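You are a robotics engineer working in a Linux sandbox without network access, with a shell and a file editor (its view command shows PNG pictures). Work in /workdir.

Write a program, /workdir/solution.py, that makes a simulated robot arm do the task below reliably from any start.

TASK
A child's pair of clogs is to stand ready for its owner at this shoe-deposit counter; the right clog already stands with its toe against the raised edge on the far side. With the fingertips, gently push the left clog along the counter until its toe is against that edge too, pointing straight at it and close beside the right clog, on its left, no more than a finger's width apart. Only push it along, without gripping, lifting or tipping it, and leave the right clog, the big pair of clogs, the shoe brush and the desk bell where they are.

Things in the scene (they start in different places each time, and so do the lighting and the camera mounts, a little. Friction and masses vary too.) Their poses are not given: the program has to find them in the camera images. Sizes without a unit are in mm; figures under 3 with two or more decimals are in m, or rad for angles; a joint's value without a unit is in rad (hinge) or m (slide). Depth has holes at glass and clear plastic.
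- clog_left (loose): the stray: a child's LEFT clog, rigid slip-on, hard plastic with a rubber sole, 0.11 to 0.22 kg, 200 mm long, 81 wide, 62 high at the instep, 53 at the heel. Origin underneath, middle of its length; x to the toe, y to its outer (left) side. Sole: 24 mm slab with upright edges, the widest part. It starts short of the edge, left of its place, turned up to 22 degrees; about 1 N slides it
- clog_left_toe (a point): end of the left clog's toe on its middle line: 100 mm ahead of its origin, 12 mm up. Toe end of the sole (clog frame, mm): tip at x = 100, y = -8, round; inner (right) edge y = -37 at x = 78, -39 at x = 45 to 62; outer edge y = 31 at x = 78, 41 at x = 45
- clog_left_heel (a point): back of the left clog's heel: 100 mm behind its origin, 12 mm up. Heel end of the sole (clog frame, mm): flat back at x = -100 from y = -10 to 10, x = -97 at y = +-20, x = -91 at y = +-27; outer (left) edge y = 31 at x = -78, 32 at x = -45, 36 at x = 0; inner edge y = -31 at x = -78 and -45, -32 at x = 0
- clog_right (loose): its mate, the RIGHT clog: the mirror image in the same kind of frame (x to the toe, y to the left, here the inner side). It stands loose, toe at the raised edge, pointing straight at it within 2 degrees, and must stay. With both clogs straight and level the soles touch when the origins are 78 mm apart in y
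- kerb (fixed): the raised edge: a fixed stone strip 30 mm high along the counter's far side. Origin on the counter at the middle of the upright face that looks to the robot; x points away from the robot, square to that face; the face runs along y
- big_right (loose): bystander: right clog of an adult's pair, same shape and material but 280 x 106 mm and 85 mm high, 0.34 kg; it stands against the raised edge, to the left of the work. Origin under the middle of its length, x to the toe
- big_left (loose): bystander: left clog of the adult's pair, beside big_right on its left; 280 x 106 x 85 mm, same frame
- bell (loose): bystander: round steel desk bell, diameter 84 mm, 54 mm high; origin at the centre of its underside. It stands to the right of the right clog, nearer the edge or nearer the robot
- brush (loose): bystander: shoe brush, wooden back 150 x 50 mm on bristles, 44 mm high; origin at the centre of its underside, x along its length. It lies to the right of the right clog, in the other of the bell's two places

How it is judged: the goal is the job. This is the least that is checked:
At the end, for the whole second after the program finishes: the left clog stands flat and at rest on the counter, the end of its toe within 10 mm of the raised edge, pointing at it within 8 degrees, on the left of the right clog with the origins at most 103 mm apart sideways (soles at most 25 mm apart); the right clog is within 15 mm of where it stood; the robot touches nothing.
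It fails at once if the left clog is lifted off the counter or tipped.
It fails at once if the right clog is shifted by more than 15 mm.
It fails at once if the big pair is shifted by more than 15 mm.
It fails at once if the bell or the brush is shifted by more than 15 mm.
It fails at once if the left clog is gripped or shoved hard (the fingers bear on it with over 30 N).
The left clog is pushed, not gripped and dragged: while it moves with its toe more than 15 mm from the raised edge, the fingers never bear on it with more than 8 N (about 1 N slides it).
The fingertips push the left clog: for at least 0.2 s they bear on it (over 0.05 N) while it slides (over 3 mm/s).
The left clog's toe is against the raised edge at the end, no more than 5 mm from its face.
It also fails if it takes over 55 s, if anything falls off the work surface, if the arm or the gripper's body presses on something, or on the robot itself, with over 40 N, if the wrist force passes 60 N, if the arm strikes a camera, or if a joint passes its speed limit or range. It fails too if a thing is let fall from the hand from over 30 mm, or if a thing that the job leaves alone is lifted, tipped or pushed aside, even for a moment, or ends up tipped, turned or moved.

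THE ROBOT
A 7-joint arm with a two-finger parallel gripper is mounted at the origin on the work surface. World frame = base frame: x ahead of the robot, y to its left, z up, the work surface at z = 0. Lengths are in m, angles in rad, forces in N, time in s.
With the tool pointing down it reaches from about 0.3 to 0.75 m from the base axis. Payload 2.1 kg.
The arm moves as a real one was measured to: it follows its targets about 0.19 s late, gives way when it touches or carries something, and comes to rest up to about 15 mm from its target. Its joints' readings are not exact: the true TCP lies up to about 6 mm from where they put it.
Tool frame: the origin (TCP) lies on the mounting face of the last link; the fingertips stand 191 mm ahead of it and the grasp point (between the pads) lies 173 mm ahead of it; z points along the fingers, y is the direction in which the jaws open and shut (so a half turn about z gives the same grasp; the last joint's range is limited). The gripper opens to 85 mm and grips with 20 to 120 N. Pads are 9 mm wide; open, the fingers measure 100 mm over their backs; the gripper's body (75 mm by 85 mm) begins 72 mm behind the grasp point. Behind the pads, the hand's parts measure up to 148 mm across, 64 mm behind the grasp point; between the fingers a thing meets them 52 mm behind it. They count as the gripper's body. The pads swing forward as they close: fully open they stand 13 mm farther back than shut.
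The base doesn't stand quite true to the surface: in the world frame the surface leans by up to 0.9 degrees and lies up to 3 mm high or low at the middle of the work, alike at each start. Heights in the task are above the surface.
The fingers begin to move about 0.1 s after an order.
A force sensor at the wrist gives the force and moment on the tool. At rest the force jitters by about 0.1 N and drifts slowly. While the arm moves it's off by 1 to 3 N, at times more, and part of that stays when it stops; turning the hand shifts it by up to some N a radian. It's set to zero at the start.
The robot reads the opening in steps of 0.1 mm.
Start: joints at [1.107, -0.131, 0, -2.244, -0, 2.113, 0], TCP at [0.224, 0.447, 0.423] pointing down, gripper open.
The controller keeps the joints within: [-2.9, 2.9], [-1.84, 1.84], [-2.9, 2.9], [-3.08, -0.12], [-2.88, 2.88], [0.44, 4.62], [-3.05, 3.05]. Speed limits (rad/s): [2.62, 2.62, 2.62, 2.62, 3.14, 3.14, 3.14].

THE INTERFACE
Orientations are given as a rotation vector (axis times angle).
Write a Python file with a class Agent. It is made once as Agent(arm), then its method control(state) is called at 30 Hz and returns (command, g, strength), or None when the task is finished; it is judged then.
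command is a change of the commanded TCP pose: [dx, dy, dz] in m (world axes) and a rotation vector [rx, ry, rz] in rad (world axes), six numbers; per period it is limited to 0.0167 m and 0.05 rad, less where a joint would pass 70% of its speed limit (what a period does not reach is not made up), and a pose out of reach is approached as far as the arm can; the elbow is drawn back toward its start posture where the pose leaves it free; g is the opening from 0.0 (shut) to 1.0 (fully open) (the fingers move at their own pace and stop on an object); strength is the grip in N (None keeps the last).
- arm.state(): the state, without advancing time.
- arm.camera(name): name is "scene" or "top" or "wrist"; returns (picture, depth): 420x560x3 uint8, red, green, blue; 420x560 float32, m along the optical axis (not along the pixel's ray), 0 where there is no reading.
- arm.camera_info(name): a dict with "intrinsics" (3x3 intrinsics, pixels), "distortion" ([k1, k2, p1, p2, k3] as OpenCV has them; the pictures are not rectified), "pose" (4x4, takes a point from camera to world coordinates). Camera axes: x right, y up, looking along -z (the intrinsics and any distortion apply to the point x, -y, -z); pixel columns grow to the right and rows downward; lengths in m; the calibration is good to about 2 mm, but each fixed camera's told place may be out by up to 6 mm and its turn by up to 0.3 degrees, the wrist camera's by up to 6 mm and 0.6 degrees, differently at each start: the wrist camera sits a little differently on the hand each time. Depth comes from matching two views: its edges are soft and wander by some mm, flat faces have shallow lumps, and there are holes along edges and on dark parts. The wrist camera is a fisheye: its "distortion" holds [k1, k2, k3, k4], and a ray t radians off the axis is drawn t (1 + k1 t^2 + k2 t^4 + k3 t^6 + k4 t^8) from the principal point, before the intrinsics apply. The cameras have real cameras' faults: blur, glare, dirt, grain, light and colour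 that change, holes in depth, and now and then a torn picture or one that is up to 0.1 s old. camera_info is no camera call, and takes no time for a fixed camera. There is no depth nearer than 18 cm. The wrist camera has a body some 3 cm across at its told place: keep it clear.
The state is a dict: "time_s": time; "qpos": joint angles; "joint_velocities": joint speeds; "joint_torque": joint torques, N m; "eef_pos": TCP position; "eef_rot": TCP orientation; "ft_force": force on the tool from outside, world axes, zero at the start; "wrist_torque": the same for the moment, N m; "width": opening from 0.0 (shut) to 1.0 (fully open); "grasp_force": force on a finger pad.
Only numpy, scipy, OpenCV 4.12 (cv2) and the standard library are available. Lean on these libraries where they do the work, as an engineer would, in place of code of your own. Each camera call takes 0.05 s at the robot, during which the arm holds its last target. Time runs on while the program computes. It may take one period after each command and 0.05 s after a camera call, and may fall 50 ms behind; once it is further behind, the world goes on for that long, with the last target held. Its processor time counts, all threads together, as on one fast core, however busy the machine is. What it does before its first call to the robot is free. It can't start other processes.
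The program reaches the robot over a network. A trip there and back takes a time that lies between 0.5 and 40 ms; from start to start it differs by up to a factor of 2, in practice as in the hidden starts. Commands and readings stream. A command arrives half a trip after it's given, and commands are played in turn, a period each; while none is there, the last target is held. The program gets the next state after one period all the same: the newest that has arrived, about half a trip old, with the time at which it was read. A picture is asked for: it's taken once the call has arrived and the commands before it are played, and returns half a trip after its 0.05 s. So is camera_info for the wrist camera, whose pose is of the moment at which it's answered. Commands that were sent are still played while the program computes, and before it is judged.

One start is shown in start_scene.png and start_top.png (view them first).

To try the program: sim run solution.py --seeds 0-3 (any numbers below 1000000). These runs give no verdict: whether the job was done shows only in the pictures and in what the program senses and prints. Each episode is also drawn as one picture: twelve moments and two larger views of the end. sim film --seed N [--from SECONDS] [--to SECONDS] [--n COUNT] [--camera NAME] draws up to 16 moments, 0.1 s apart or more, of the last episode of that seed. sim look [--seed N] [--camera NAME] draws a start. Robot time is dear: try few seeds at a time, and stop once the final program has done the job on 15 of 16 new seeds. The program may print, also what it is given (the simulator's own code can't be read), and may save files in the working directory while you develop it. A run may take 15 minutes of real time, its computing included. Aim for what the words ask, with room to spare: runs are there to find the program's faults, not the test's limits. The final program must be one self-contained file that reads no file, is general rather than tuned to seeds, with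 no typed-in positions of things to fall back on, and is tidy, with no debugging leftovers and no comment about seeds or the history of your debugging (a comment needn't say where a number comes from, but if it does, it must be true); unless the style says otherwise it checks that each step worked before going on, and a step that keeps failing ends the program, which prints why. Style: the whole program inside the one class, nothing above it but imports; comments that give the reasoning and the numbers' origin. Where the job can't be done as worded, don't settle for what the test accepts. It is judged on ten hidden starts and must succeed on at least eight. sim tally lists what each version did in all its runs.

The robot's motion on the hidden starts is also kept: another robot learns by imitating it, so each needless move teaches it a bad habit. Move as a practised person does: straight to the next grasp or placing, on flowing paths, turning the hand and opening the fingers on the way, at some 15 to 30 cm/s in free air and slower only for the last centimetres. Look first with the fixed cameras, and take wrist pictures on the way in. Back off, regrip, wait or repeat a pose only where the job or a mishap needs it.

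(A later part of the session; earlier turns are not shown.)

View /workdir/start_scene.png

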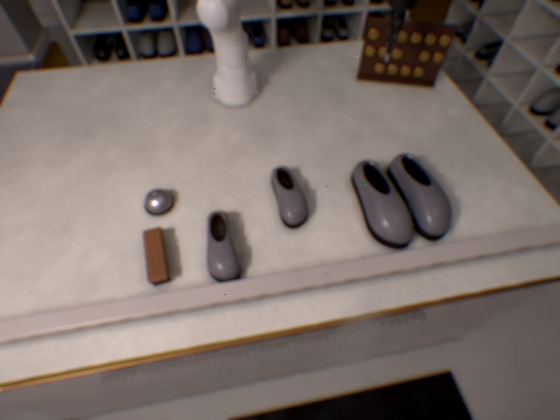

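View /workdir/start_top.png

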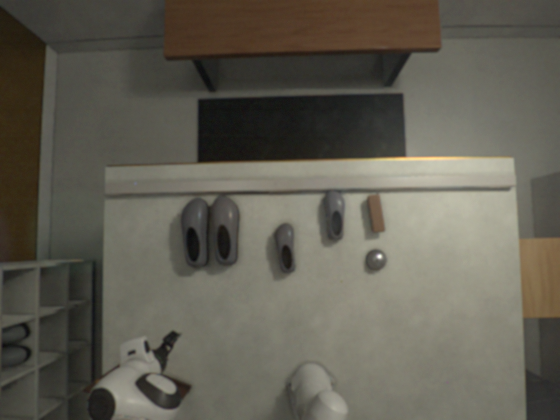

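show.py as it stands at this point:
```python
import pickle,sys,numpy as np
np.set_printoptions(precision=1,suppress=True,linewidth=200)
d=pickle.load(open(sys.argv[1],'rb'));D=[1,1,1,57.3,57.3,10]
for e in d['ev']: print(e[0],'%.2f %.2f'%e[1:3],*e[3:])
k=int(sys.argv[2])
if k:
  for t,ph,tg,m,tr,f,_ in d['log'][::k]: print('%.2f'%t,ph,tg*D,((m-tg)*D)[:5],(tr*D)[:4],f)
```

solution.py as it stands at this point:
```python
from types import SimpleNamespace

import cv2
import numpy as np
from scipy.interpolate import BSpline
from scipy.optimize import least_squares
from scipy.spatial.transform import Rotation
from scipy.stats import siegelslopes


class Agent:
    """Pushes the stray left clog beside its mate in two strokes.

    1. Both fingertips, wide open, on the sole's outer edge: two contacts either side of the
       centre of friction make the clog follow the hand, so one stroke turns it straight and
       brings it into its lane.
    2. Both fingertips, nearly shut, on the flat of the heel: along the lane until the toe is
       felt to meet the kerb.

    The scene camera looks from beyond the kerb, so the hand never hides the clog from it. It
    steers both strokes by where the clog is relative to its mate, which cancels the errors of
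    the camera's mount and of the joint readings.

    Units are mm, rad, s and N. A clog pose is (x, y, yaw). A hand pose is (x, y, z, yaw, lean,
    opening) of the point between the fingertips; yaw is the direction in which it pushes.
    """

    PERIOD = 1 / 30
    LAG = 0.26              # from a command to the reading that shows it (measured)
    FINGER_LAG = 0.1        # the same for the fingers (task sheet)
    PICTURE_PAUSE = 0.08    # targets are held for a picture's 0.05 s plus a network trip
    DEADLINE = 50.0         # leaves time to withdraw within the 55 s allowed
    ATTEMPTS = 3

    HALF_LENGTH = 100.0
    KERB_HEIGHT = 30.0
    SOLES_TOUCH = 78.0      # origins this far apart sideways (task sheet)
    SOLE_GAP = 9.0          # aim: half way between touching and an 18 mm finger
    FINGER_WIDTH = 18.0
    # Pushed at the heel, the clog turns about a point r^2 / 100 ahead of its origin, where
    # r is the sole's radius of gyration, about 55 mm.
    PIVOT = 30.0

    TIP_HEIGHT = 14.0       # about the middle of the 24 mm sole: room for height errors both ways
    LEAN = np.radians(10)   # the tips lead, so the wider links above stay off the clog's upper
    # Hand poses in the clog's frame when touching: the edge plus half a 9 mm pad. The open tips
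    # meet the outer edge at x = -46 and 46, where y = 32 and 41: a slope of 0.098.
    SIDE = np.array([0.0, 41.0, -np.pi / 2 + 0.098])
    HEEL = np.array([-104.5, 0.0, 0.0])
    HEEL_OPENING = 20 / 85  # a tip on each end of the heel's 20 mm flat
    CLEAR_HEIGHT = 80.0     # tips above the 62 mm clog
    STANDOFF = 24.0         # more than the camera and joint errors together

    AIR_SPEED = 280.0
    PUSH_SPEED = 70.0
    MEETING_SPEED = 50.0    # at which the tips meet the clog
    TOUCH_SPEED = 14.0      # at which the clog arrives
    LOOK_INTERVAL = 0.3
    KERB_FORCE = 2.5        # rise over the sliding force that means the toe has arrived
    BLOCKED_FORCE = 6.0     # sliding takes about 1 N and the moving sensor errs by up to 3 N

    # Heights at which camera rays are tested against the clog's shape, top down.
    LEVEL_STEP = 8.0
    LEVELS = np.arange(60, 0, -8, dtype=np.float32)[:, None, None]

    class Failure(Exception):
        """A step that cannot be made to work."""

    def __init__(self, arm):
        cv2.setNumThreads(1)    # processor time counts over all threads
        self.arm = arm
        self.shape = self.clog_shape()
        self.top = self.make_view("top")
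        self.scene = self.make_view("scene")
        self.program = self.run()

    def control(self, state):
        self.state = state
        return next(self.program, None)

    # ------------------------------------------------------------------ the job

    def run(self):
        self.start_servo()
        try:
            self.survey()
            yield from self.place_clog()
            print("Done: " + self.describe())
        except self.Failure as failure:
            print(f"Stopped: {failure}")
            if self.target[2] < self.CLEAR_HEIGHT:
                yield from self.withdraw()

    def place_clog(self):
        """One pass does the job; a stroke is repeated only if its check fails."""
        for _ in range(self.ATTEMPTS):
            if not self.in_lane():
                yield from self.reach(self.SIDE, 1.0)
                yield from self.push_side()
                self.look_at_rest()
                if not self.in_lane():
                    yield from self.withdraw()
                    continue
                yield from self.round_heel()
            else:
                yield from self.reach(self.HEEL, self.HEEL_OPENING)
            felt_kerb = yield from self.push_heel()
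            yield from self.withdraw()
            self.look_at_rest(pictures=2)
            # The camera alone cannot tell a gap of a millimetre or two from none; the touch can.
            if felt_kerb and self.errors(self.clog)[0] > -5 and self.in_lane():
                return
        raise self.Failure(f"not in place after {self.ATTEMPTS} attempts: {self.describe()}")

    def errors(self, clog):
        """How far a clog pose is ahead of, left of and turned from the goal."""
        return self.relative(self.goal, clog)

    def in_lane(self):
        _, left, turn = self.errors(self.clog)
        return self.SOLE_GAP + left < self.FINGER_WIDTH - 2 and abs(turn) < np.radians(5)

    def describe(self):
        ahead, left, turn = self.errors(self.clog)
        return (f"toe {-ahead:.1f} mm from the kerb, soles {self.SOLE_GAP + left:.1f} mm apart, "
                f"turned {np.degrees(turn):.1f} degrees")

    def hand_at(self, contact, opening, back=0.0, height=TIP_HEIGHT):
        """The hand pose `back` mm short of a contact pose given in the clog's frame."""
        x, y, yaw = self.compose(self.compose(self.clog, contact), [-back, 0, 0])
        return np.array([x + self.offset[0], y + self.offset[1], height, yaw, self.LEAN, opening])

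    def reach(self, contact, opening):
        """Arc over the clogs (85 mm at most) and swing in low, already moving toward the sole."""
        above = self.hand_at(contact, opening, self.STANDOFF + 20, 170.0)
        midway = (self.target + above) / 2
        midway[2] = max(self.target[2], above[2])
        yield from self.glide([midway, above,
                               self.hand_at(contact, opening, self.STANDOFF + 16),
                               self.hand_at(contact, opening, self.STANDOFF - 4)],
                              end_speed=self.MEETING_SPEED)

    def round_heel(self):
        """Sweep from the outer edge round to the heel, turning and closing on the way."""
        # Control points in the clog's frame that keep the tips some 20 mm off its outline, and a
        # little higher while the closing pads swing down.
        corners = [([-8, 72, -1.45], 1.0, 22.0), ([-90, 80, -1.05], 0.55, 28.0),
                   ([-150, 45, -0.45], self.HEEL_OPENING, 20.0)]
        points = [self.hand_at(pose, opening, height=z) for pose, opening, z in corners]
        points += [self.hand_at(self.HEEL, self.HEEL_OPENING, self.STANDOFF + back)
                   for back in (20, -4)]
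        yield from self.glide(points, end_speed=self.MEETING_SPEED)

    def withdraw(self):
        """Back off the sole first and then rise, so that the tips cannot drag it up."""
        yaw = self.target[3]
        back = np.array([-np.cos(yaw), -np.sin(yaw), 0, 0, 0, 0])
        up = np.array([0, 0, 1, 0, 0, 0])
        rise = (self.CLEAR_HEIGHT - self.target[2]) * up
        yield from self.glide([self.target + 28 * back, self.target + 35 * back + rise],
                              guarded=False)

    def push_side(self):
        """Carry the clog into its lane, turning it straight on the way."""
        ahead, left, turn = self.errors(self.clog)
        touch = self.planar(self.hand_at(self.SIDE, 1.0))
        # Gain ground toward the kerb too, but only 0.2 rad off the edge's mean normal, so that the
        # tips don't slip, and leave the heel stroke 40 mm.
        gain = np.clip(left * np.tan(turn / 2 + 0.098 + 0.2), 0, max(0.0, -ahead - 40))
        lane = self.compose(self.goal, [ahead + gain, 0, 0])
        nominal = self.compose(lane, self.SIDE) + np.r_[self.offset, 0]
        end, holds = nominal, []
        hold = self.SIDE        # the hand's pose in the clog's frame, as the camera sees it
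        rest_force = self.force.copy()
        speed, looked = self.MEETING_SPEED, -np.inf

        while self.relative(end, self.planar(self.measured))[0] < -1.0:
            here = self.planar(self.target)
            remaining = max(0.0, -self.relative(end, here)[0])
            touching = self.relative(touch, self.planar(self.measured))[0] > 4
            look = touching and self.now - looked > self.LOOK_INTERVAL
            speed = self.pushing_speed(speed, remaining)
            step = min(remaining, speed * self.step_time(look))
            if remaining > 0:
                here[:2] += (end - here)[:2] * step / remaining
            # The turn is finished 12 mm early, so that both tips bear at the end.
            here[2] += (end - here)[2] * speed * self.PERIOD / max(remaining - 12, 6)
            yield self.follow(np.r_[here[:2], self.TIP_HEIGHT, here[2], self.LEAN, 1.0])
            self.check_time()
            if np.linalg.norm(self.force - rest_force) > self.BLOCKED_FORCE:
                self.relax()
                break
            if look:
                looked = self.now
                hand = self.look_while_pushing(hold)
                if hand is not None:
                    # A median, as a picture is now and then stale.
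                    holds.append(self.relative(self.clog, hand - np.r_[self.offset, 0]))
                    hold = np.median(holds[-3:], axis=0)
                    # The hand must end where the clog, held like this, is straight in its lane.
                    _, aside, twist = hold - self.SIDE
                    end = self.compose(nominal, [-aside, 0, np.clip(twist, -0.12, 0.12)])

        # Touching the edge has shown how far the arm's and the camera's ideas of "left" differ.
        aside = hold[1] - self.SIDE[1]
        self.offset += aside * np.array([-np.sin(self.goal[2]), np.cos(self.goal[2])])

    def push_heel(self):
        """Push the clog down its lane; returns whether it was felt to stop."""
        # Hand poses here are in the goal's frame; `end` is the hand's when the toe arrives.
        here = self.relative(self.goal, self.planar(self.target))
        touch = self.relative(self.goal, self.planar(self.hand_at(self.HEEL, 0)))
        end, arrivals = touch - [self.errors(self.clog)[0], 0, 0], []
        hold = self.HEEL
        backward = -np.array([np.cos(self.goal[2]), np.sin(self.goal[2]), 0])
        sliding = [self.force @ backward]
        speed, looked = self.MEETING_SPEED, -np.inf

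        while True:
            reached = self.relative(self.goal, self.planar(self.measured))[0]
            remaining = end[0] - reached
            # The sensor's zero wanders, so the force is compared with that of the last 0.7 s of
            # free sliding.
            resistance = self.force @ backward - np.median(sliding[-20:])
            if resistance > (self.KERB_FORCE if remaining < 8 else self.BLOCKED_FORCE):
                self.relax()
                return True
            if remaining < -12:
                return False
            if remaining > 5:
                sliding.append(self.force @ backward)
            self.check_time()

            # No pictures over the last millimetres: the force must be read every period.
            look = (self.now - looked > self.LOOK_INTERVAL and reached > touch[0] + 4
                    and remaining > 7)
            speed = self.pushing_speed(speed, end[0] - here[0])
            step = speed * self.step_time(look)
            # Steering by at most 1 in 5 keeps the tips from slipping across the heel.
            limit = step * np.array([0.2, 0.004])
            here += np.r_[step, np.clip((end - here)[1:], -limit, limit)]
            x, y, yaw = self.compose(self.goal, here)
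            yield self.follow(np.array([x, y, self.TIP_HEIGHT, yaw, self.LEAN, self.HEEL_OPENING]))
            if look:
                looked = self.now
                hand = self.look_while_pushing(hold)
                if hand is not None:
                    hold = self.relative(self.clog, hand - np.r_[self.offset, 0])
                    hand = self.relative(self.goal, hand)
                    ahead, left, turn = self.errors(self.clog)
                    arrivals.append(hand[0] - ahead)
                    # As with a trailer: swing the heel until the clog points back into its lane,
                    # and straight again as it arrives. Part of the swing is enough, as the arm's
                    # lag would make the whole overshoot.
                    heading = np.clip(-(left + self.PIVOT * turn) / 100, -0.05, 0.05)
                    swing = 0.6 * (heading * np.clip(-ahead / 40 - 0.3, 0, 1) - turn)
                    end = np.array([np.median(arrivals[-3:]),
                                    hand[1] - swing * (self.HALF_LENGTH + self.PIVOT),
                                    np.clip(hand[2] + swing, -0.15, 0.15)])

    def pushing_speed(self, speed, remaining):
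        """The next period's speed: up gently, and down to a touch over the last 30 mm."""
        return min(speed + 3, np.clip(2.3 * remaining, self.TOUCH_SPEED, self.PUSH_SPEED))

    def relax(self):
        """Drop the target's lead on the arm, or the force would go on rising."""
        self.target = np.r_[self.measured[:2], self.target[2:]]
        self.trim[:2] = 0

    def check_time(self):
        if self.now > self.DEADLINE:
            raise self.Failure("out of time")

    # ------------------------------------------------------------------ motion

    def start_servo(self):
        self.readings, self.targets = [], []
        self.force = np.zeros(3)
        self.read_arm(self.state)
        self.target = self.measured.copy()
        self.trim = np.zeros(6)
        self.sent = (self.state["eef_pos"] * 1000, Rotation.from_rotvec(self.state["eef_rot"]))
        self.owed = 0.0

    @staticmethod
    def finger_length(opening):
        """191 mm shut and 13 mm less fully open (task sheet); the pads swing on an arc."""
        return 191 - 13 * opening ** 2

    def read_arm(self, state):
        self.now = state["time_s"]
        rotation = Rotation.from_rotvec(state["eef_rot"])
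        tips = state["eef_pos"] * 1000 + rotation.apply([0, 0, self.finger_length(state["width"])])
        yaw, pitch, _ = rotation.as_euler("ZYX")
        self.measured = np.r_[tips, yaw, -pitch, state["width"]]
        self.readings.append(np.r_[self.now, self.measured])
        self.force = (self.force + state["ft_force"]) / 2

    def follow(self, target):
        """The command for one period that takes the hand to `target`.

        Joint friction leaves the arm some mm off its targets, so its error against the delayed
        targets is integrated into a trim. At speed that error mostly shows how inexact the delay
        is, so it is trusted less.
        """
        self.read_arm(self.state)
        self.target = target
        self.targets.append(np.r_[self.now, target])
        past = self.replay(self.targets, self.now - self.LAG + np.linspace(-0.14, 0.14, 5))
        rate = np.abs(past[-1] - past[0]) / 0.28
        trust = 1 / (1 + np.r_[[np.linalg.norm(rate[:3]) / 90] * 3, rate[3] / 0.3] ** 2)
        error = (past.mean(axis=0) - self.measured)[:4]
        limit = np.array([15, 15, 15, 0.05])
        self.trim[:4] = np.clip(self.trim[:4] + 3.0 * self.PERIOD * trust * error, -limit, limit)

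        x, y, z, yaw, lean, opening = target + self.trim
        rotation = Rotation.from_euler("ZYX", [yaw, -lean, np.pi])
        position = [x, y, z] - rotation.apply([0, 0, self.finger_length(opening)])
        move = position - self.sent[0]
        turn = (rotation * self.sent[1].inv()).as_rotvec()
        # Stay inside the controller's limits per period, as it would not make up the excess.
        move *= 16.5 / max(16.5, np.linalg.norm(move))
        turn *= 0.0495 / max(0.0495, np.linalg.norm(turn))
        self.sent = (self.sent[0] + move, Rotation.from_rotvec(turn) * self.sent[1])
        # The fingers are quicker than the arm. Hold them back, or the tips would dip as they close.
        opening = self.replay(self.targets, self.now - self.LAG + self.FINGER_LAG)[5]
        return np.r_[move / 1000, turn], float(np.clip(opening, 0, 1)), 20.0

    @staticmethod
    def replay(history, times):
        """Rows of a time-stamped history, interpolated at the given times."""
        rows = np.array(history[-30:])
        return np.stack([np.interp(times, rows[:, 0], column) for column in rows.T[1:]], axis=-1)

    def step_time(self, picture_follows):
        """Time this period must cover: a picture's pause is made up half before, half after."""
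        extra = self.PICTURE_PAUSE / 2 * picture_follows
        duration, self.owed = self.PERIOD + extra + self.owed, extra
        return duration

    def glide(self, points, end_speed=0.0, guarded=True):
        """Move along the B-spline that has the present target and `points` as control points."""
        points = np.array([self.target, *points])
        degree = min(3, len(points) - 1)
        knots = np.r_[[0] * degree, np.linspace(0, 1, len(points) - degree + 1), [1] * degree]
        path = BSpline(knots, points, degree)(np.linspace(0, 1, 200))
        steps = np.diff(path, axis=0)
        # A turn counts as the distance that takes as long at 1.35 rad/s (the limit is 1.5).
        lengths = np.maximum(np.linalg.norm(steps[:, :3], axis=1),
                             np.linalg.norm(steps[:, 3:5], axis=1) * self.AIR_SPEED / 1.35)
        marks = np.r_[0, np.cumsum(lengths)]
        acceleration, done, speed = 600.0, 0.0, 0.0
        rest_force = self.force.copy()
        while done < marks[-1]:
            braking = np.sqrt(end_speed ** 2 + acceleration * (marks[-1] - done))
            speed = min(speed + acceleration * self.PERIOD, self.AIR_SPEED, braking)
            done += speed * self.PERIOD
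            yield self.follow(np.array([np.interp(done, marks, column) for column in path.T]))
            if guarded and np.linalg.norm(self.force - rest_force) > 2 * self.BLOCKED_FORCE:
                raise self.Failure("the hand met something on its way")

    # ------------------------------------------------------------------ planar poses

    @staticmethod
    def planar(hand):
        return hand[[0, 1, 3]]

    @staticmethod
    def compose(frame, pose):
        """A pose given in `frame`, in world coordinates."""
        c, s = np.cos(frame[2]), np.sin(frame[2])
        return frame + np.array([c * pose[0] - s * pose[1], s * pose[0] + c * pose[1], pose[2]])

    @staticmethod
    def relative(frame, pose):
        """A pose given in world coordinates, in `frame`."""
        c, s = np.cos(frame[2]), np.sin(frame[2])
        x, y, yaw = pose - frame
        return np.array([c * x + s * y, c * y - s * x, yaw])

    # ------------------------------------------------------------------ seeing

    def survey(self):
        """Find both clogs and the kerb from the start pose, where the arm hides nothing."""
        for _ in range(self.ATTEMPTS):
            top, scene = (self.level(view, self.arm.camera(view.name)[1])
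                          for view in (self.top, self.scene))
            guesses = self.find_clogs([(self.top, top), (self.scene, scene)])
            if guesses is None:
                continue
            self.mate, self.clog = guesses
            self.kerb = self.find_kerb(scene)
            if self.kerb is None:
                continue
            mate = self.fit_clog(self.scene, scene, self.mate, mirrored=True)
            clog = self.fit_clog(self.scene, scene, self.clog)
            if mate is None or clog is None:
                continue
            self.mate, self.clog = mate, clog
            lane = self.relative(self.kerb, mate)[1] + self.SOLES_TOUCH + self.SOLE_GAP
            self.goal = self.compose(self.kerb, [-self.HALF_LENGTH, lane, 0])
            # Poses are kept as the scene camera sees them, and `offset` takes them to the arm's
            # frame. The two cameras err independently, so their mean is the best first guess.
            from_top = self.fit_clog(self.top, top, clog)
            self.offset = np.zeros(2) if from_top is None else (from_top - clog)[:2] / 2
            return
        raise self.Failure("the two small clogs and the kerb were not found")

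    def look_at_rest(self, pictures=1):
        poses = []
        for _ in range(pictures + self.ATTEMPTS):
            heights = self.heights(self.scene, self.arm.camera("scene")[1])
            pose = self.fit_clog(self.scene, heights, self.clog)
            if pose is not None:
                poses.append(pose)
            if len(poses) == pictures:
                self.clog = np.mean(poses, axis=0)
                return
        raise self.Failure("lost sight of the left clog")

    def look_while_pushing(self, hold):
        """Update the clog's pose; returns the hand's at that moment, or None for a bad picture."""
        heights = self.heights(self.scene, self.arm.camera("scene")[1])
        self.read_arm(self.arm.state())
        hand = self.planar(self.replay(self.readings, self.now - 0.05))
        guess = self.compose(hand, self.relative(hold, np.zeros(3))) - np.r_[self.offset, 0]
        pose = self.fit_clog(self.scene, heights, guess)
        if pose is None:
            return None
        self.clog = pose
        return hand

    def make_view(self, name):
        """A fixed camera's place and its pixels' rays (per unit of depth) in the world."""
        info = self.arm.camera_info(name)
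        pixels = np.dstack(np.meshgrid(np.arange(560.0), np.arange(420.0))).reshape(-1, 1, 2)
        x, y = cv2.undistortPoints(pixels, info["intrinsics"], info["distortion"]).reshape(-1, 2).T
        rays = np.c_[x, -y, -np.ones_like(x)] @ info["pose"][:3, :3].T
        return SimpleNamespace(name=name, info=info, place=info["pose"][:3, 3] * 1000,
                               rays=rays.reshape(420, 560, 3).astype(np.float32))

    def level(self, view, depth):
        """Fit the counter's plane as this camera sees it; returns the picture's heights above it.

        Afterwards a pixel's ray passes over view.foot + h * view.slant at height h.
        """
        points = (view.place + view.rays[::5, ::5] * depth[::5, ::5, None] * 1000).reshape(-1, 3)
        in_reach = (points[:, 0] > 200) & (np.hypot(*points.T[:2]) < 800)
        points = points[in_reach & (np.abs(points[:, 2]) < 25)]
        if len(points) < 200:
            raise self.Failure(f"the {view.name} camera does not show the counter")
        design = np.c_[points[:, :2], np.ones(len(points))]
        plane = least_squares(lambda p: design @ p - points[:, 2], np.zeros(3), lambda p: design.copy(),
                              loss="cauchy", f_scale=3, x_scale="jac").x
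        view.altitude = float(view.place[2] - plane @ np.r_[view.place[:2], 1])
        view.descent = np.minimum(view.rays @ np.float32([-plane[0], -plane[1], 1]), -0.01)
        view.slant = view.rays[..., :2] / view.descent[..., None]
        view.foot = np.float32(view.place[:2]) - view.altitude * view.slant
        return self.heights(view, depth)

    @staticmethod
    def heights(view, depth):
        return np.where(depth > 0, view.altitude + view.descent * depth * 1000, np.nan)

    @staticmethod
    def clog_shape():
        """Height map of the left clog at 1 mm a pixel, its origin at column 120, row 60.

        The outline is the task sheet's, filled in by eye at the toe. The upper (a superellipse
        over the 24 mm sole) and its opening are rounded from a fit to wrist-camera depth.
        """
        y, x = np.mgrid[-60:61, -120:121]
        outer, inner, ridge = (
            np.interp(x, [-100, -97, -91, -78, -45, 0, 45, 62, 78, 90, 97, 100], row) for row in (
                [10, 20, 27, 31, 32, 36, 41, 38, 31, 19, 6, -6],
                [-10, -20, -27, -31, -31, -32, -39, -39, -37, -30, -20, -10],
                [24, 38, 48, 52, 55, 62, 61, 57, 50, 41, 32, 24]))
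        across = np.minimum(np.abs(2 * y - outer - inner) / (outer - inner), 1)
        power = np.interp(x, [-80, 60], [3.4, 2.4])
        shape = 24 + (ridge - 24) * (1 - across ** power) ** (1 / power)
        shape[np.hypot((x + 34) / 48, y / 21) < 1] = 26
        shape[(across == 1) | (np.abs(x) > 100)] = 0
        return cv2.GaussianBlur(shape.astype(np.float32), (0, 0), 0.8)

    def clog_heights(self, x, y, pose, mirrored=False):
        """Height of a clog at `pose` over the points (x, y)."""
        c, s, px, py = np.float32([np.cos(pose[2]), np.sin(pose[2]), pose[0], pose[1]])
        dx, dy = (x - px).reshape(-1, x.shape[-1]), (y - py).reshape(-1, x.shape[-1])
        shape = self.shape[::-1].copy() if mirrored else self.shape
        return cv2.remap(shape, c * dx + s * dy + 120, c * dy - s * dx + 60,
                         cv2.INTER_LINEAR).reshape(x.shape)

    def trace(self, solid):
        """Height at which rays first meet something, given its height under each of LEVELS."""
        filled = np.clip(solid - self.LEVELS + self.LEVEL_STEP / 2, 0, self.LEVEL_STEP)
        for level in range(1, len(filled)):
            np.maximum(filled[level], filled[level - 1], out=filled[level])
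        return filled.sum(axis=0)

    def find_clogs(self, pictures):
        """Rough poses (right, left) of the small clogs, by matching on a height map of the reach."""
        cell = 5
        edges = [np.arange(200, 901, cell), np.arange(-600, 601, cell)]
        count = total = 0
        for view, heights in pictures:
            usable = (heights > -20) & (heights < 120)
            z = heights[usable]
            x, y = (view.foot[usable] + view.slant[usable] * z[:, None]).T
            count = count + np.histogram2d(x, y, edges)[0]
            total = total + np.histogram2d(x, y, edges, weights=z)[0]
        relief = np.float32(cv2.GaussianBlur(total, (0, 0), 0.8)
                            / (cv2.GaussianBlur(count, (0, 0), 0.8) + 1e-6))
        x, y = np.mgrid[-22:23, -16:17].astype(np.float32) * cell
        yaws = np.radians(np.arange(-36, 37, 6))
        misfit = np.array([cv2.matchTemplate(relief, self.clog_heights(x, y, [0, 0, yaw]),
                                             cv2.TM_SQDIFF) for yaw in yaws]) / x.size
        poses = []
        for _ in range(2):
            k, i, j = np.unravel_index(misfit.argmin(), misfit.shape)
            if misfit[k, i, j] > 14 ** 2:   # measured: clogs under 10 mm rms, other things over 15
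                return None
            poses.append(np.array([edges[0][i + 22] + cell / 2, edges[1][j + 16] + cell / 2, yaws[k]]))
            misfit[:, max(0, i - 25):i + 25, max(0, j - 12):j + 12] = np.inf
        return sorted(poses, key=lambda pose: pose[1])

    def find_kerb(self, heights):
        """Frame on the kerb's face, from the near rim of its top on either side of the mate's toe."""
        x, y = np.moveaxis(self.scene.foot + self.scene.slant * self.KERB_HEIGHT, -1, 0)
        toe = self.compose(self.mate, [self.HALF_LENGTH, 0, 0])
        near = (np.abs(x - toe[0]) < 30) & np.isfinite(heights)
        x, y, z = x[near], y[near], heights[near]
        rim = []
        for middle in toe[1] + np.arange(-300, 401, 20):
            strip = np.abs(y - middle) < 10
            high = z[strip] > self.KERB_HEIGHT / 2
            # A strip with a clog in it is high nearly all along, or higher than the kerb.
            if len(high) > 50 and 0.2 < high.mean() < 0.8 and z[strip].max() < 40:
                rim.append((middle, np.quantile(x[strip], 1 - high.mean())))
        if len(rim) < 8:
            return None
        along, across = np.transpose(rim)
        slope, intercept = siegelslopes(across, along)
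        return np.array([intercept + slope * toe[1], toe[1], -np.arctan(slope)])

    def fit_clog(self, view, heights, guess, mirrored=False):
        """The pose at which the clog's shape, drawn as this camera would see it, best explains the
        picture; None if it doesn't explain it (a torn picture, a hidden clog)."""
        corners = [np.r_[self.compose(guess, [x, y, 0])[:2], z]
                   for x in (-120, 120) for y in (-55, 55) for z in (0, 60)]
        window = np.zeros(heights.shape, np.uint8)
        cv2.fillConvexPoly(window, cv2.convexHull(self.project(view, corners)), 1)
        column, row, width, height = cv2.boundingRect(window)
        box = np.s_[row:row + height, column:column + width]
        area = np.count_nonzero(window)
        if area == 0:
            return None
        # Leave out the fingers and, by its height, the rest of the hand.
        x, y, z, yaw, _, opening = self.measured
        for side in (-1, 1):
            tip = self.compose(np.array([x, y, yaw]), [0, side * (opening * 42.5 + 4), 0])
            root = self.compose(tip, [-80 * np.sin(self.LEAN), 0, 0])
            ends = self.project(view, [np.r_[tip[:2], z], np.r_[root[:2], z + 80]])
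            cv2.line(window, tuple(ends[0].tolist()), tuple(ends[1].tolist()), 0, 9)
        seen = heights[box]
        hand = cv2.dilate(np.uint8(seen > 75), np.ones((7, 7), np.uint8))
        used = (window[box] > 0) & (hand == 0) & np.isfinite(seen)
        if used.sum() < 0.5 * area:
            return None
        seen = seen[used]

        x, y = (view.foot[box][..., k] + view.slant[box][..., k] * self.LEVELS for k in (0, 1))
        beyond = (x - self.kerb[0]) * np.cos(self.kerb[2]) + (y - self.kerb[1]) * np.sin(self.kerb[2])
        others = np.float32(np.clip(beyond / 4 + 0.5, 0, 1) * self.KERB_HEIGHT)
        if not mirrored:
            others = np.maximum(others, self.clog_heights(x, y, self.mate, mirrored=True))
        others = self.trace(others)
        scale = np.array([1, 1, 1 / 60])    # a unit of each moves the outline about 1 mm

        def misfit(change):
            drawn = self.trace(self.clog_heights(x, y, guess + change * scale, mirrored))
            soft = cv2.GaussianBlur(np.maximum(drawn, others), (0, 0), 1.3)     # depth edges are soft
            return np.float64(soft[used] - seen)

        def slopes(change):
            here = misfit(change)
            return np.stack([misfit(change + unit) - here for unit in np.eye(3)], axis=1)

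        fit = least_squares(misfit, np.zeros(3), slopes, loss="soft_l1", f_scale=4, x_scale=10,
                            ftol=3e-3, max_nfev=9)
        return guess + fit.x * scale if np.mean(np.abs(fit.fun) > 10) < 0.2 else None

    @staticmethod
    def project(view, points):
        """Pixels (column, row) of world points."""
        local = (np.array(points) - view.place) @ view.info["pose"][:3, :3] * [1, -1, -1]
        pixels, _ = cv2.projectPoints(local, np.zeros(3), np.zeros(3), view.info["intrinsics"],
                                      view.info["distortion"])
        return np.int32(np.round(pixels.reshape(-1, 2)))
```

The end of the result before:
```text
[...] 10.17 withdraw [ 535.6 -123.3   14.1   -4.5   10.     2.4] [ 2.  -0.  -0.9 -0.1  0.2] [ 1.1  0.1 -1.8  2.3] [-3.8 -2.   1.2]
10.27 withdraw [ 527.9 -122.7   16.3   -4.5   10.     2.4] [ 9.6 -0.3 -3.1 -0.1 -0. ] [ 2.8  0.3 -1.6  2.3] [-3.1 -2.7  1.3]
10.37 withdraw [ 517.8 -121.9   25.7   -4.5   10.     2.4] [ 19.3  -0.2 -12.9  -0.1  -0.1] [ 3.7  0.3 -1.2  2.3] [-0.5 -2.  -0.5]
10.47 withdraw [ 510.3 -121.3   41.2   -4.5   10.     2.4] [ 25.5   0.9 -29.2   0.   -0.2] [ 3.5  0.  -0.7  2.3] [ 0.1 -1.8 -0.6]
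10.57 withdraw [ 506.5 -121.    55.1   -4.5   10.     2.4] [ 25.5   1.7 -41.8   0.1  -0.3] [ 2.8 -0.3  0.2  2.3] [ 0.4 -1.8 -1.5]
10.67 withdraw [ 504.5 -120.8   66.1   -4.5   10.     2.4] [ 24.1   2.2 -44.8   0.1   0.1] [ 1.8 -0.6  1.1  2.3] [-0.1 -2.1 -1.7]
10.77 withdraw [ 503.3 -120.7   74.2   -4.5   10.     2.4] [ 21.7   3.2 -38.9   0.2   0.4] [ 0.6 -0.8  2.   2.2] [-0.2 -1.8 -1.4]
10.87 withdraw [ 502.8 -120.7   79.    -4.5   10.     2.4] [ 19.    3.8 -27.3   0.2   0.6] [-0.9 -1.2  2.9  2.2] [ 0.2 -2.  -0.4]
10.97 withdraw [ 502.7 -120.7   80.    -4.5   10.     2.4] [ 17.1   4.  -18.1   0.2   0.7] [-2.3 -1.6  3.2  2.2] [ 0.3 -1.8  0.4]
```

```bash
cd /workdir; cat > ed2.py <<'E'
exec(open('ed.py').read().split('rep("    LAG')[0])
between("        corners = [","        yield from self.glide(points",'''        corners = [([-8, 72, -1.45], 1.0, 24.0), ([-90, 80, -0.95], 0.5, 22.0),
                   ([-145, 42, -0.35], self.HEEL_OPENING, self.TIP_HEIGHT)]
        points = [self.hand_at(pose, opening, height=z) for pose, opening, z in corners]
        points += [self.hand_at(self.HEEL, self.HEEL_OPENING, self.STANDOFF + back)
                   for back in (22, 6, -4)]
''')
rep('''        Joint friction leaves the arm some mm off its targets, so its error against the delayed
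        targets is integrated into a trim. At speed that error mostly shows how inexact the delay
        is, so it is trusted less.''','''        Joint friction leaves the arm some mm off its targets, so its error against the delayed
        targets is fed back, directly and integrated into a trim. At speed that error mostly shows
        how inexact the delay is, so it is trusted less.''')
rep('''        error = (past.mean(axis=0) - self.measured)[:4]
        limit = np.array([15, 15, 15, 0.05])
        self.trim[:4] = np.clip(self.trim[:4] + 3.0 * self.PERIOD * trust * error, -limit, limit)

        x, y, z, yaw, lean, opening = target + self.trim
''','''        error = trust * (past.mean(axis=0) - self.measured)[:4]
        limit = np.array([15, 15, 15, 0.05])    # the arm rests up to 15 mm off (task sheet)
        self.trim = np.clip(self.trim + 3.0 * self.PERIOD * error, -limit, limit)

        x, y, z, yaw = target[:4] + self.trim + np.clip(0.7 * error, -limit, limit)
        lean, opening = target[4:]
''')
rep("self.trim = np.zeros(6)","self.trim = np.zeros(4)")
open('solution.py','w').write(s)
E
python3 ed2.py; sed -i 's/(tr\*D)\[:4\]/tr*D[:4]/' show.py
cat > insp_tail.py <<'E'
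Dev=Agent
class Agent(Dev):
    def run(s):
        yield from super().run()
        s.phase='inspect'
        x,y,_=s.goal
        p=np.array([x+45,y-43-28,105,np.pi/2,0,1.]);q=s.target.copy();q[2]=120
        yield from s.glide([q,p],guarded=False)
        for _ in range(20): yield s.follow(p)
E
cat solution.py dev_tail.py insp_tail.py > dev.py; sim run dev.py --seeds 0-1; for f in $(ls -t data/run*|head -2); do echo $f; python3 show.py $f 0; done;  python3 show.py $(ls -t data/run*|head -1) 3 | grep -v -e inspect | tail -85
python3 - <<'E'
import pickle,glob,os,cv2,numpy as np
fs=sorted(glob.glob('data/run*'),key=os.path.getmtime)[-2:]
cv2.imwrite('a.png',np.hstack([cv2.resize(pickle.load(open(f,'rb'))['pics'][0][1][...,::-1],None,fx=1.7,fy=1.7,interpolation=cv2.INTER_CUBIC) for f in fs]))
E
```

View /workdir/a.png

```text
seed 0: stopped at 5.63 s: the program stopped with an error, or used up its computing time (5.63 s, 0.09 s of it while the program computed)
  peaks (forces smoothed over 0.04 s; joint_speed as a share of its limit): {'wrist_N': 1.85, 'joint_speed': 0.61}
  printed:
    Traceback (most recent call last):
      File "/workdir/dev.py", line 627, in control
        z=np.array([l[3][2] for l in L]);print('tip z min %.1f'%z.min(),'push z',*[np.percentile([l[3][2] for l in L if l[1]==p][10:] or [0],[0,100]) for p in('push_side','push_heel')])
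                                                                ~~~~~^^
    ValueError: zero-size array to reduction operation minimum which has no identity
    start [-86.3  88.   25. ] mate [ -5.3 -87.    1. ] goal [654.4  16.1  -0. ]
    Stopped: the hand met something on its way
seed 1: ran (14.37 s, 0.05 s of it while the program computed)
  peaks (forces smoothed over 0.04 s; joint_speed as a share of its limit): {'wrist_N': 5.07, 'joint_speed': 0.66}
  printed:
    start [-110.8   86.3   23.1] mate [ -3.7 -87.    1.9] goal [654.4 -87.9   0.1]
    reach 0.0-2.8 None [-110.8   86.3   23.1] offset [-1.5  2.8]
    push_side 2.8-5.2 None [-71.5   0.9   0. ] offset [-1.5  0.3]
    round_heel 5.2-7.0 None [-70.1  -0.1  -0.2] offset [-1.5  0.3]
    push_heel 7.0-9.2 True [-6.6  3.6  1.1] offset [-1.5  0.3]
    withdraw 9.2-10.0 None [-6.6  3.6  1.1] offset [-1.5  0.3]
    Done: toe 3.1 mm from the kerb, soles 12.8 mm apart, turned 0.4 degrees
    tip z min 11.7 push z [13.5 17.7] [13.4 21.4]
    mate moved None bad pics 0
    data/run_654_-88.pkl
seed 0 drawn, picture: /workdir/pics/film_13_0.png
seed 1 drawn, picture: /workdir/pics/film_13_1.png
2 run
data/run_654_-88.pkl
push_side 3.36 3.48 [-107.1   78.5   15.9] [  1.7  38.7 -83.3]
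push_side 3.71 3.83 [-98.6  57.1  11.3] [  3.8  37.4 -83.5]
push_side 4.06 4.17 [-85.3  32.8   5.6] [  3.   37.9 -82.5]
push_side 4.40 4.52 [-76.5  13.9   1.7] [  4.7  38.5 -83. ]
push_side 4.75 4.87 [-73.2   4.5   0.4] [  6.5  39.2 -83.1]
push_side 5.10 5.21 [-71.5   0.9   0. ] [  7.2  38.1 -83.2]
push_heel 7.62 7.74 [-64.3   0.2   0.3] [-97.8   4.1  -0.2]
push_heel 7.97 8.08 [-39.3   0.2   1.5] [-98.8   5.4  -1.3]
push_heel 8.32 8.43 [-15.5   4.1   0.8] [-99.6   4.8  -1.5]
push_heel 8.67 8.78 [-6.6  3.6  1.1] [-98.9   4.4  -2.4]
data/run_640_-133.pkl
push_side 3.58 3.70 [-117.6   84.8    4.7] [  0.9  42.5 -83.2]
push_side 3.93 4.06 [-110.7   60.6    3.9] [  3.8  41.4 -83.4]
push_side 4.29 4.41 [-101.    37.9    2.5] [  3.1  41.4 -83.4]
push_side 4.64 4.76 [-92.   17.1  -0.9] [  1.   41.5 -81.7]
push_side 4.99 5.12 [-89.4   7.2  -1.4] [  1.8  41.2 -81.9]
push_side 5.35 5.47 [-89.4   2.8  -1.4] [  2.3  41.  -81.7]
push_heel 7.98 8.11 [-82.1  -1.5   0.6] [-99.8   7.1  -2.5]
push_heel 8.34 8.46 [-57.4  -1.2   2.7] [-100.9    9.    -4.1]
push_heel 8.69 8.82 [-33.3   1.8   1.2] [-99.1   8.2  -3.6]
push_heel 9.05 9.17 [-13.2   3.3   1.5] [-99.9   9.3  -5. ]
0.69 reach [276.7 375.1 241.1  39.6   1.7  10. ] [-36.6  51.5  -1.9  16.3  -2.5] [ 1.  -1.9  0.7 -0.4] [-1.2  1.1 -1.4]
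0.79 reach [293.7 352.9 239.5  32.1   2.4  10. ] [-39.3  57.6  -0.7  18.2  -2.9] [ 1.  -2.   0.9 -0.4] [-1.4  0.5 -0.1]
0.89 reach [310.6 330.7 237.3  24.6   3.   10. ] [-38.6  59.    1.6  19.   -3.1] [ 0.8 -2.1  1.  -0.4] [-1.6 -0.4  0.2]
0.99 reach [327.5 308.6 234.4  17.1   3.6  10. ] [-37.4  57.7   4.2  19.3  -3.1] [ 0.7 -2.1  1.  -0.4] [-1.6 -0.9  0.4]
1.09 reach [344.4 286.6 230.8   9.7   4.2  10. ] [-37.1  55.8   6.8  19.3  -3.1] [ 0.5 -2.1  1.  -0.4] [-3.9 -0.3  0.1]
1.19 reach [361.2 264.6 226.3   2.2   4.8  10. ] [-37.9  54.3   9.3  19.3  -3. ] [ 0.3 -2.   1.1 -0.3] [-3.8 -0.9 -0.5]
1.29 reach [377.8 242.8 220.8  -5.1   5.4  10. ] [-39.1  53.4  11.9  19.2  -2.9] [ 0.2 -1.9  1.1 -0.3] [-4.3 -1.   1.5]
1.39 reach [394.3 221.2 213.9 -12.4   6.   10. ] [-40.2  52.8  14.7  19.1  -2.8] [ 0.1 -1.8  1.1 -0.3] [-3.9  0.2 -0.2]
1.49 reach [410.5 200.  205.6 -19.6   6.6  10. ] [-41.2  51.9  18.3  18.9  -2.7] [ 0.  -1.7  1.1 -0.3] [-5.5  0.3  0.2]
1.59 reach [426.4 179.2 195.5 -26.6   7.2  10. ] [-42.4  50.3  23.7  18.6  -2.5] [-0.  -1.6  1.  -0.3] [-6.9  1.8 -1.2]
1.69 reach [441.6 159.3 183.2 -33.3   7.7  10. ] [-43.3  48.3  30.5  18.1  -2.3] [ 0.  -1.5  0.9 -0.3] [-6.9  0.2  0. ]
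1.79 reach [456.  140.4 168.3 -39.6   8.2  10. ] [-43.1  46.   37.8  17.3  -2.1] [ 0.1 -1.3  0.8 -0.4] [-8.5  2.1  0.8]
1.89 reach [469.  123.3 150.4 -45.3   8.7  10. ] [-42.3  42.9  44.7  16.2  -1.9] [ 0.3 -1.1  0.6 -0.4] [-7.7  1.4  1.6]
1.99 reach [480.4 108.3 129.7 -50.2   9.1  10. ] [-41.2  38.5  51.1  14.6  -1.8] [ 0.5 -1.   0.5 -0.4] [-8.   2.2  0.1]
2.09 reach [489.7  96.  106.9 -54.2   9.4  10. ] [-38.8  33.   57.2  12.6  -1.7] [ 0.7 -0.8  0.4 -0.4] [-7.1  2.6 -0.3]
2.19 reach [496.6  86.7  85.  -57.    9.7  10. ] [-34.4  26.7  60.4  10.1  -1.5] [ 1.  -0.7  0.3 -0.4] [-6.4  4.6 -0.8]
2.29 reach [501.6  79.8  65.1 -58.9   9.8  10. ] [-29.1  20.6  59.4   7.5  -1.3] [ 1.3 -0.6  0.1 -0.4] [-6.5  4.   0.8]
2.39 reach [505.3  74.3  47.7 -60.1   9.9  10. ] [-24.6  15.7  54.5   5.2  -1.1] [ 1.7 -0.5  0.  -0.4] [-7.   4.2  0.7]
2.49 reach [508.4  69.5  33.3 -60.7  10.   10. ] [-21.2  12.7  46.9   3.4  -1. ] [ 2.1 -0.3 -0.1 -0.4] [-7.4  4.7 -0.7]
2.59 reach [511.1  64.9  22.1 -61.1  10.   10. ] [-19.   11.7  37.9   2.1  -0.9] [ 2.7 -0.3 -0.2 -0.4] [-7.8  5.3 -0.7]
2.69 reach [514.1  59.7  15.2 -61.2  10.   10. ] [-17.9  12.5  27.6   1.1  -0.8] [ 3.4 -0.2 -0.2 -0.4] [-7.8  4.2 -0.1]
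2.79 push_side [517.3  54.4  14.  -61.6  10.   10. ] [-17.2  13.6  15.2   0.9  -0.7] [ 4.2 -0.2 -0.1 -0.4] [-8.2  5.  -0.1]
2.89 push_side [521.3  48.9  14.  -63.1  10.   10. ] [-17.1  14.5   5.7   1.9  -0.6] [ 5.4 -0.3  0.1 -0.4] [-8.6  5.2 -0.7]
2.99 push_side [525.9  42.6  14.  -64.7  10.   10. ] [-17.1  15.4   0.9   3.   -0.5] [ 6.7 -0.4  0.3 -0.4] [-8.7  4.5 -1.2]
3.09 push_side [530.7  36.   14.  -66.4  10.   10. ] [-15.1  16.1   0.6   4.   -0.3] [ 7.6 -0.4  0.4 -0.4] [-8.5  5.  -1.8]
3.19 push_side [535.4  29.5  14.  -68.1  10.   10. ] [-11.8  16.3   2.4   4.5   0. ] [ 7.8 -0.4  0.1 -0.4] [-7.6  4.7 -1. ]
3.29 push_side [540.2  22.9  14.  -69.8  10.   10. ] [-9.6 16.2  3.7  4.8  0.2] [ 7.4 -0.3 -0.5 -0.5] [-7.6  5.5 -0.7]
3.39 push_side [548.6  11.1  14.  -71.4  10.   10. ] [-13.2  21.6   3.4   4.8   0.3] [ 6.9 -0.2 -1.1 -0.5] [-7.8  4.7 -0.1]
3.58 push_side [553.2   4.6  14.  -73.1  10.   10. ] [-11.   16.9   1.5   3.6   0.3] [ 6.9 -0.3 -1.3 -0.6] [-8.   5.5 -0.5]
3.67 push_side [557.8  -1.9  14.  -74.7  10.   10. ] [-11.8  17.8   0.8   4.1   0.3] [ 7.  -0.7 -1.5 -0.7] [-8.8  6.1 -1. ]
3.86 push_side [565.9 -13.6  14.  -76.5  10.   10. ] [-11.3  16.6   1.1   3.    0.3] [ 7.1 -1.  -1.6 -0.8] [-8.6  6.1 -0.9]
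3.96 push_side [570.5 -20.1  14.  -78.4  10.   10. ] [-10.6  15.5   1.2   3.8   0.3] [ 7.1 -1.1 -1.8 -0.9] [-8.7  6.1 -1.5]
4.06 push_side [576.  -28.   14.  -80.2  10.   10. ] [-11.7  17.    1.1   4.4   0.3] [ 7.1 -1.1 -2.  -0.9] [-7.7  6.5 -0.3]
4.23 push_side [579.8 -33.6  14.  -81.6  10.   10. ] [-8.2 11.9  1.1  2.9  0.3] [ 7.1 -1.1 -2.2 -0.9] [-7.5  6.  -0.8]
4.33 push_side [581.9 -36.6  14.  -82.3  10.   10. ] [-6.1  9.4  0.8  2.5  0.4] [ 7.1 -1.1 -2.4 -0.9] [-8.2  6.2  0.2]
4.43 push_side [584.6 -40.5  14.  -82.5  10.   10. ] [-5.6  8.9  0.4  1.7  0.4] [ 7.  -1.1 -2.5 -1. ] [-7.7  6.2 -0.1]
4.62 push_side [585.6 -42.   14.  -82.6  10.   10. ] [-2.3  4.2 -0.3  0.4  0.5] [ 6.7 -1.1 -2.5 -1. ] [-7.7  6.4  0.1]
4.72 push_side [586.5 -43.3  14.  -82.7  10.   10. ] [-1.6  3.3 -0.5  0.2  0.5] [ 6.5 -0.9 -2.3 -1. ] [-7.6  6.8 -0.4]
4.90 push_side [588.3 -45.6  14.  -82.7  10.   10. ] [-1.8  2.7 -0.4 -0.   0.6] [ 6.3 -0.8 -2.2 -1. ] [-7.8  6.8 -0.3]
5.00 push_side [589.3 -46.8  14.  -82.7  10.   10. ] [-2.2  2.5 -0.3 -0.1  0.6] [ 6.2 -0.7 -2.1 -1. ] [-8.   6.3 -0.4]
5.10 push_side [589.3 -46.8  14.  -82.8  10.   10. ] [-1.4  1.3 -0.2 -0.2  0.6] [ 6.2 -0.6 -2.  -0.9] [-7.7  7.2 -0.5]
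5.36 round_heel [587.5 -43.4  15.1 -82.7  10.   10. ] [ 2.3 -4.3 -1.1 -0.4  0.6] [ 6.  -0.3 -2.  -0.8] [-7.8  6.9 -0.2]
5.46 round_heel [581.9 -35.5  17.5 -82.1  10.    9.9] [  8.  -12.   -3.6  -1.    0.6] [ 5.7  0.2 -1.9 -0.6] [-7.7  6.4 -0.1]
5.56 round_heel [569.8 -25.5  20.4 -79.5  10.    9.4] [ 20.1 -20.1  -6.7  -3.5   0.5] [ 5.2  0.8 -1.6 -0.5] [-7.   6.  -0.1]
5.66 round_heel [550.5 -17.7  22.1 -73.7  10.    8.4] [ 39.2 -22.4  -9.2  -8.9   0.3] [ 4.3  1.1 -1.1 -0.4] [-6.6  5.9 -0.5]
5.76 round_heel [529.3 -14.8  22.3 -66.1  10.    7.2] [ 54.7 -17.2 -10.4 -14.9   0.3] [ 3.4  1.2 -0.6 -0.3] [-6.5  6.3 -1. ]
5.86 round_heel [510.  -15.4  21.5 -58.4  10.    6.1] [ 61.3  -7.3  -9.6 -18.5   0.5] [ 2.8  1.2 -0.1 -0.3] [-6.3  6.2 -0.4]
5.96 round_heel [492.5 -18.3  20.4 -50.6  10.    5.1] [ 61.5   2.5  -7.6 -20.1   0.5] [ 2.2  1.1  0.4 -0.3] [-8.3  6.  -1.4]
6.06 round_heel [477.  -23.4  19.  -42.9  10.    4.3] [ 56.8   9.8  -5.5 -20.8   0.4] [ 1.6  1.   0.8 -0.3] [-7.2  5.1  0.9]
6.16 round_heel [463.5 -30.5  17.6 -35.2  10.    3.6] [ 49.6  15.1  -3.6 -21.1   0.1] [ 1.   0.8  1.2 -0.2] [-7.5  5.4 -0.9]
6.26 round_heel [452.2 -39.5  16.1 -27.5  10.    3.1] [ 41.4  18.9  -2.4 -21.2  -0.2] [ 0.5  0.8  1.7 -0.2] [-8.   4.9  0.9]
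6.36 round_heel [443.9 -49.4  15.  -20.5  10.    2.7] [ 32.3  21.6  -1.9 -20.6  -0.6] [ 0.1  0.8  2.1 -0.2] [-8.4  3.8 -0.6]
6.46 round_heel [438.7 -59.6  14.4 -14.3  10.    2.5] [ 22.9  22.8  -1.9 -18.9  -0.8] [-0.   0.9  2.5 -0.2] [-7.7  2.1 -1.3]
6.56 round_heel [436.1 -69.5  14.1  -8.9  10.    2.4] [ 13.6  23.4  -2.1 -17.3  -1. ] [-0.1  1.2  2.8 -0.2] [-8.1  2.5 -0.1]
6.66 round_heel [436.5 -78.5  14.   -4.5  10.    2.4] [  5.   23.4  -2.  -16.2  -1.1] [ 0.   1.4  3.2 -0.1] [-8.1  0.4 -0.6]
6.76 round_heel [442.5 -85.9  14.   -0.9  10.    2.4] [ -5.6  22.   -1.4 -14.5  -1.2] [ 0.3  1.5  3.5 -0.1] [-6.9  0.2  0.2]
6.86 round_heel [452.2 -87.6  14.   -0.1  10.    2.4] [-16.8  15.2  -0.4  -9.6  -1.2] [0.6 1.5 3.6 0. ] [-5.7  1.  -0.3]
6.96 round_heel [458.3 -87.7  14.   -0.1  10.    2.4] [-21.8   7.    1.1  -4.9  -0.9] [1.1 1.5 3.5 0.1] [-7.6  0.2 -0.6]
7.06 push_heel [466.1 -87.7  14.   -0.1  10.    2.4] [-23.7   0.5   4.5  -2.3  -0.2] [1.9 1.8 3.  0.2] [-6.3 -1.2 -0.6]
7.16 push_heel [472.6 -87.7  14.   -0.1  10.    2.4] [-21.6  -1.4   7.4  -1.1   0.4] [2.5 2.1 1.9 0.5] [-6.7  0.8 -0.3]
7.26 push_heel [479.6 -87.7  14.   -0.1  10.    2.4] [-19.8  -0.4   8.2  -0.5   0.8] [3.  2.3 0.4 0.7] [-5.9 -0.6 -0.4]
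7.36 push_heel [486.6 -87.7  14.   -0.1  10.    2.4] [-19.4   0.9   6.7  -0.1   1. ] [ 3.3  2.2 -1.   0.7] [-6.9 -0.5  0.2]
7.46 push_heel [493.6 -87.7  14.   -0.1  10.    2.4] [-19.4   2.3   4.1   0.1   1. ] [ 3.5  1.9 -1.9  0.7] [-5.8 -0.3  0.1]
7.56 push_heel [500.6 -87.7  14.   -0.1  10.    2.4] [-19.2   3.6   1.7   0.3   1. ] [ 3.8  1.2 -2.4  0.7] [-6.1 -0.4 -0.7]
7.66 push_heel [513.2 -86.6  14.   -0.   10.    2.4] [-24.8   2.7   0.3   0.3   0.9] [ 3.9  0.5 -2.5  0.6] [-6.4 -0.8 -0.5]
7.84 push_heel [520.1 -85.2  14.   -0.   10.    2.4] [-18.5  -0.6   0.7   0.3   0.9] [ 4.2  0.2 -2.6  0.5] [-6.1  0.5 -0.3]
7.94 push_heel [527.1 -83.8  14.   -0.   10.    2.4] [-18.9  -2.3   1.    0.4   0.9] [ 4.7  0.  -2.8  0.4] [-5.7 -0.8  0.1]
8.12 push_heel [537.1 -82.4  14.   -0.8  10.    2.4] [-16.2  -0.9   1.2   1.1   0.9] [ 5.1 -0.1 -3.   0.3] [-6.3 -0.  -0.4]
8.22 push_heel [540.8 -82.3  14.   -0.8  10.    2.4] [-12.3   0.9   1.1   1.    0.9] [ 5.2 -0.5 -3.2  0.1] [-6.   0.5 -1.2]
8.32 push_heel [544.8 -82.3  14.   -0.8  10.    2.4] [-10.1   1.9   0.8   0.5   0.9] [ 5.2 -1.1 -3.4  0. ] [-6.2 -0.4 -0.2]
8.50 push_heel [547.5 -81.7  14.   -1.2  10.    2.4] [-5.1  1.1 -0.   0.4  0.9] [ 5.  -1.6 -3.4 -0. ] [-6.  -0.1 -0.1]
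8.60 push_heel [548.9 -81.4  14.   -1.2  10.    2.4] [-3.9 -0.1 -0.4  0.3  0.9] [ 4.8 -1.8 -3.4 -0.1] [-6.5  0.4 -0.4]
8.70 push_heel [551.4 -80.9  14.   -1.4  10.    2.4] [-4.6 -1.  -0.6  0.3  0.9] [ 4.8 -1.8 -3.2 -0.1] [-6.4 -0.4 -0.4]
8.88 push_heel [552.8 -80.6  14.   -1.7  10.    2.4] [-3.3 -0.4 -0.5  0.6  0.9] [ 4.8 -1.8 -3.  -0.1] [-7.2 -0.4 -0.1]
8.98 push_heel [554.2 -80.4  14.   -1.8  10.    2.4] [-4.7 -0.3 -0.6  0.5  0.7] [ 5.  -2.  -2.9 -0.1] [-8.  -0.3  0.3]
9.08 push_heel [555.6 -80.3  14.   -1.8  10.    2.4] [-6.1 -0.4 -0.5  0.2  0.5] [ 5.7 -2.  -2.7 -0.1] [-8.2 -0.6  0.4]
9.18 withdraw [548.9 -80.5  14.   -1.8  10.    2.4] [ 0.7  0.  -0.5  0.1  0.3] [ 0.4 -0.  -2.6 -0.1] [-9.4 -0.5  1.3]
9.28 withdraw [543.1 -80.4  15.   -1.8  10.    2.4] [ 6.7  0.1 -1.5  0.   0.1] [ 1.7 -0.  -2.4 -0.1] [-11.   -0.1   1.8]
9.38 withdraw [533.1 -80.1  21.5  -1.8  10.    2.4] [16.2 -0.  -8.2  0.  -0. ] [ 2.6 -0.1 -2.2 -0.1] [-6.8 -0.3 -0.1]
9.48 withdraw [524.3 -79.8  36.1  -1.8  10.    2.4] [ 24.3   0.1 -23.3   0.1  -0.1] [ 2.6 -0.2 -1.9 -0.1] [-5.4 -0.2 -0.4]
9.58 withdraw [519.5 -79.6  50.7  -1.8  10.    2.4] [ 25.2   0.4 -38.4   0.1  -0.3] [ 2.  -0.3 -1.1 -0.1] [-5.5  0.6 -0.6]
9.68 withdraw [517.  -79.6  62.8  -1.8  10.    2.4] [ 22.3   0.7 -45.4   0.1  -0.2] [ 1.3 -0.4 -0.1 -0.2] [-5.2 -0.5 -1.5]
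9.78 withdraw [515.6 -79.5  71.8  -1.8  10.    2.4] [ 18.9   0.6 -42.    0.1   0.2] [ 0.4 -0.5  0.8 -0.2] [-6.1 -0.8 -0.4]
9.88 withdraw [514.9 -79.5  77.7  -1.8  10.    2.4] [ 15.4   0.3 -31.2   0.2   0.4] [-0.6 -0.5  1.7 -0.3] [-5.8 -0.4 -0.3]
9.98 withdraw [514.6 -79.5  80.   -1.8  10.    2.4] [ 12.   -0.  -17.2   0.2   0.6] [-1.9 -0.6  2.2 -0.3] [-5.7  0.3 -0.4]
```

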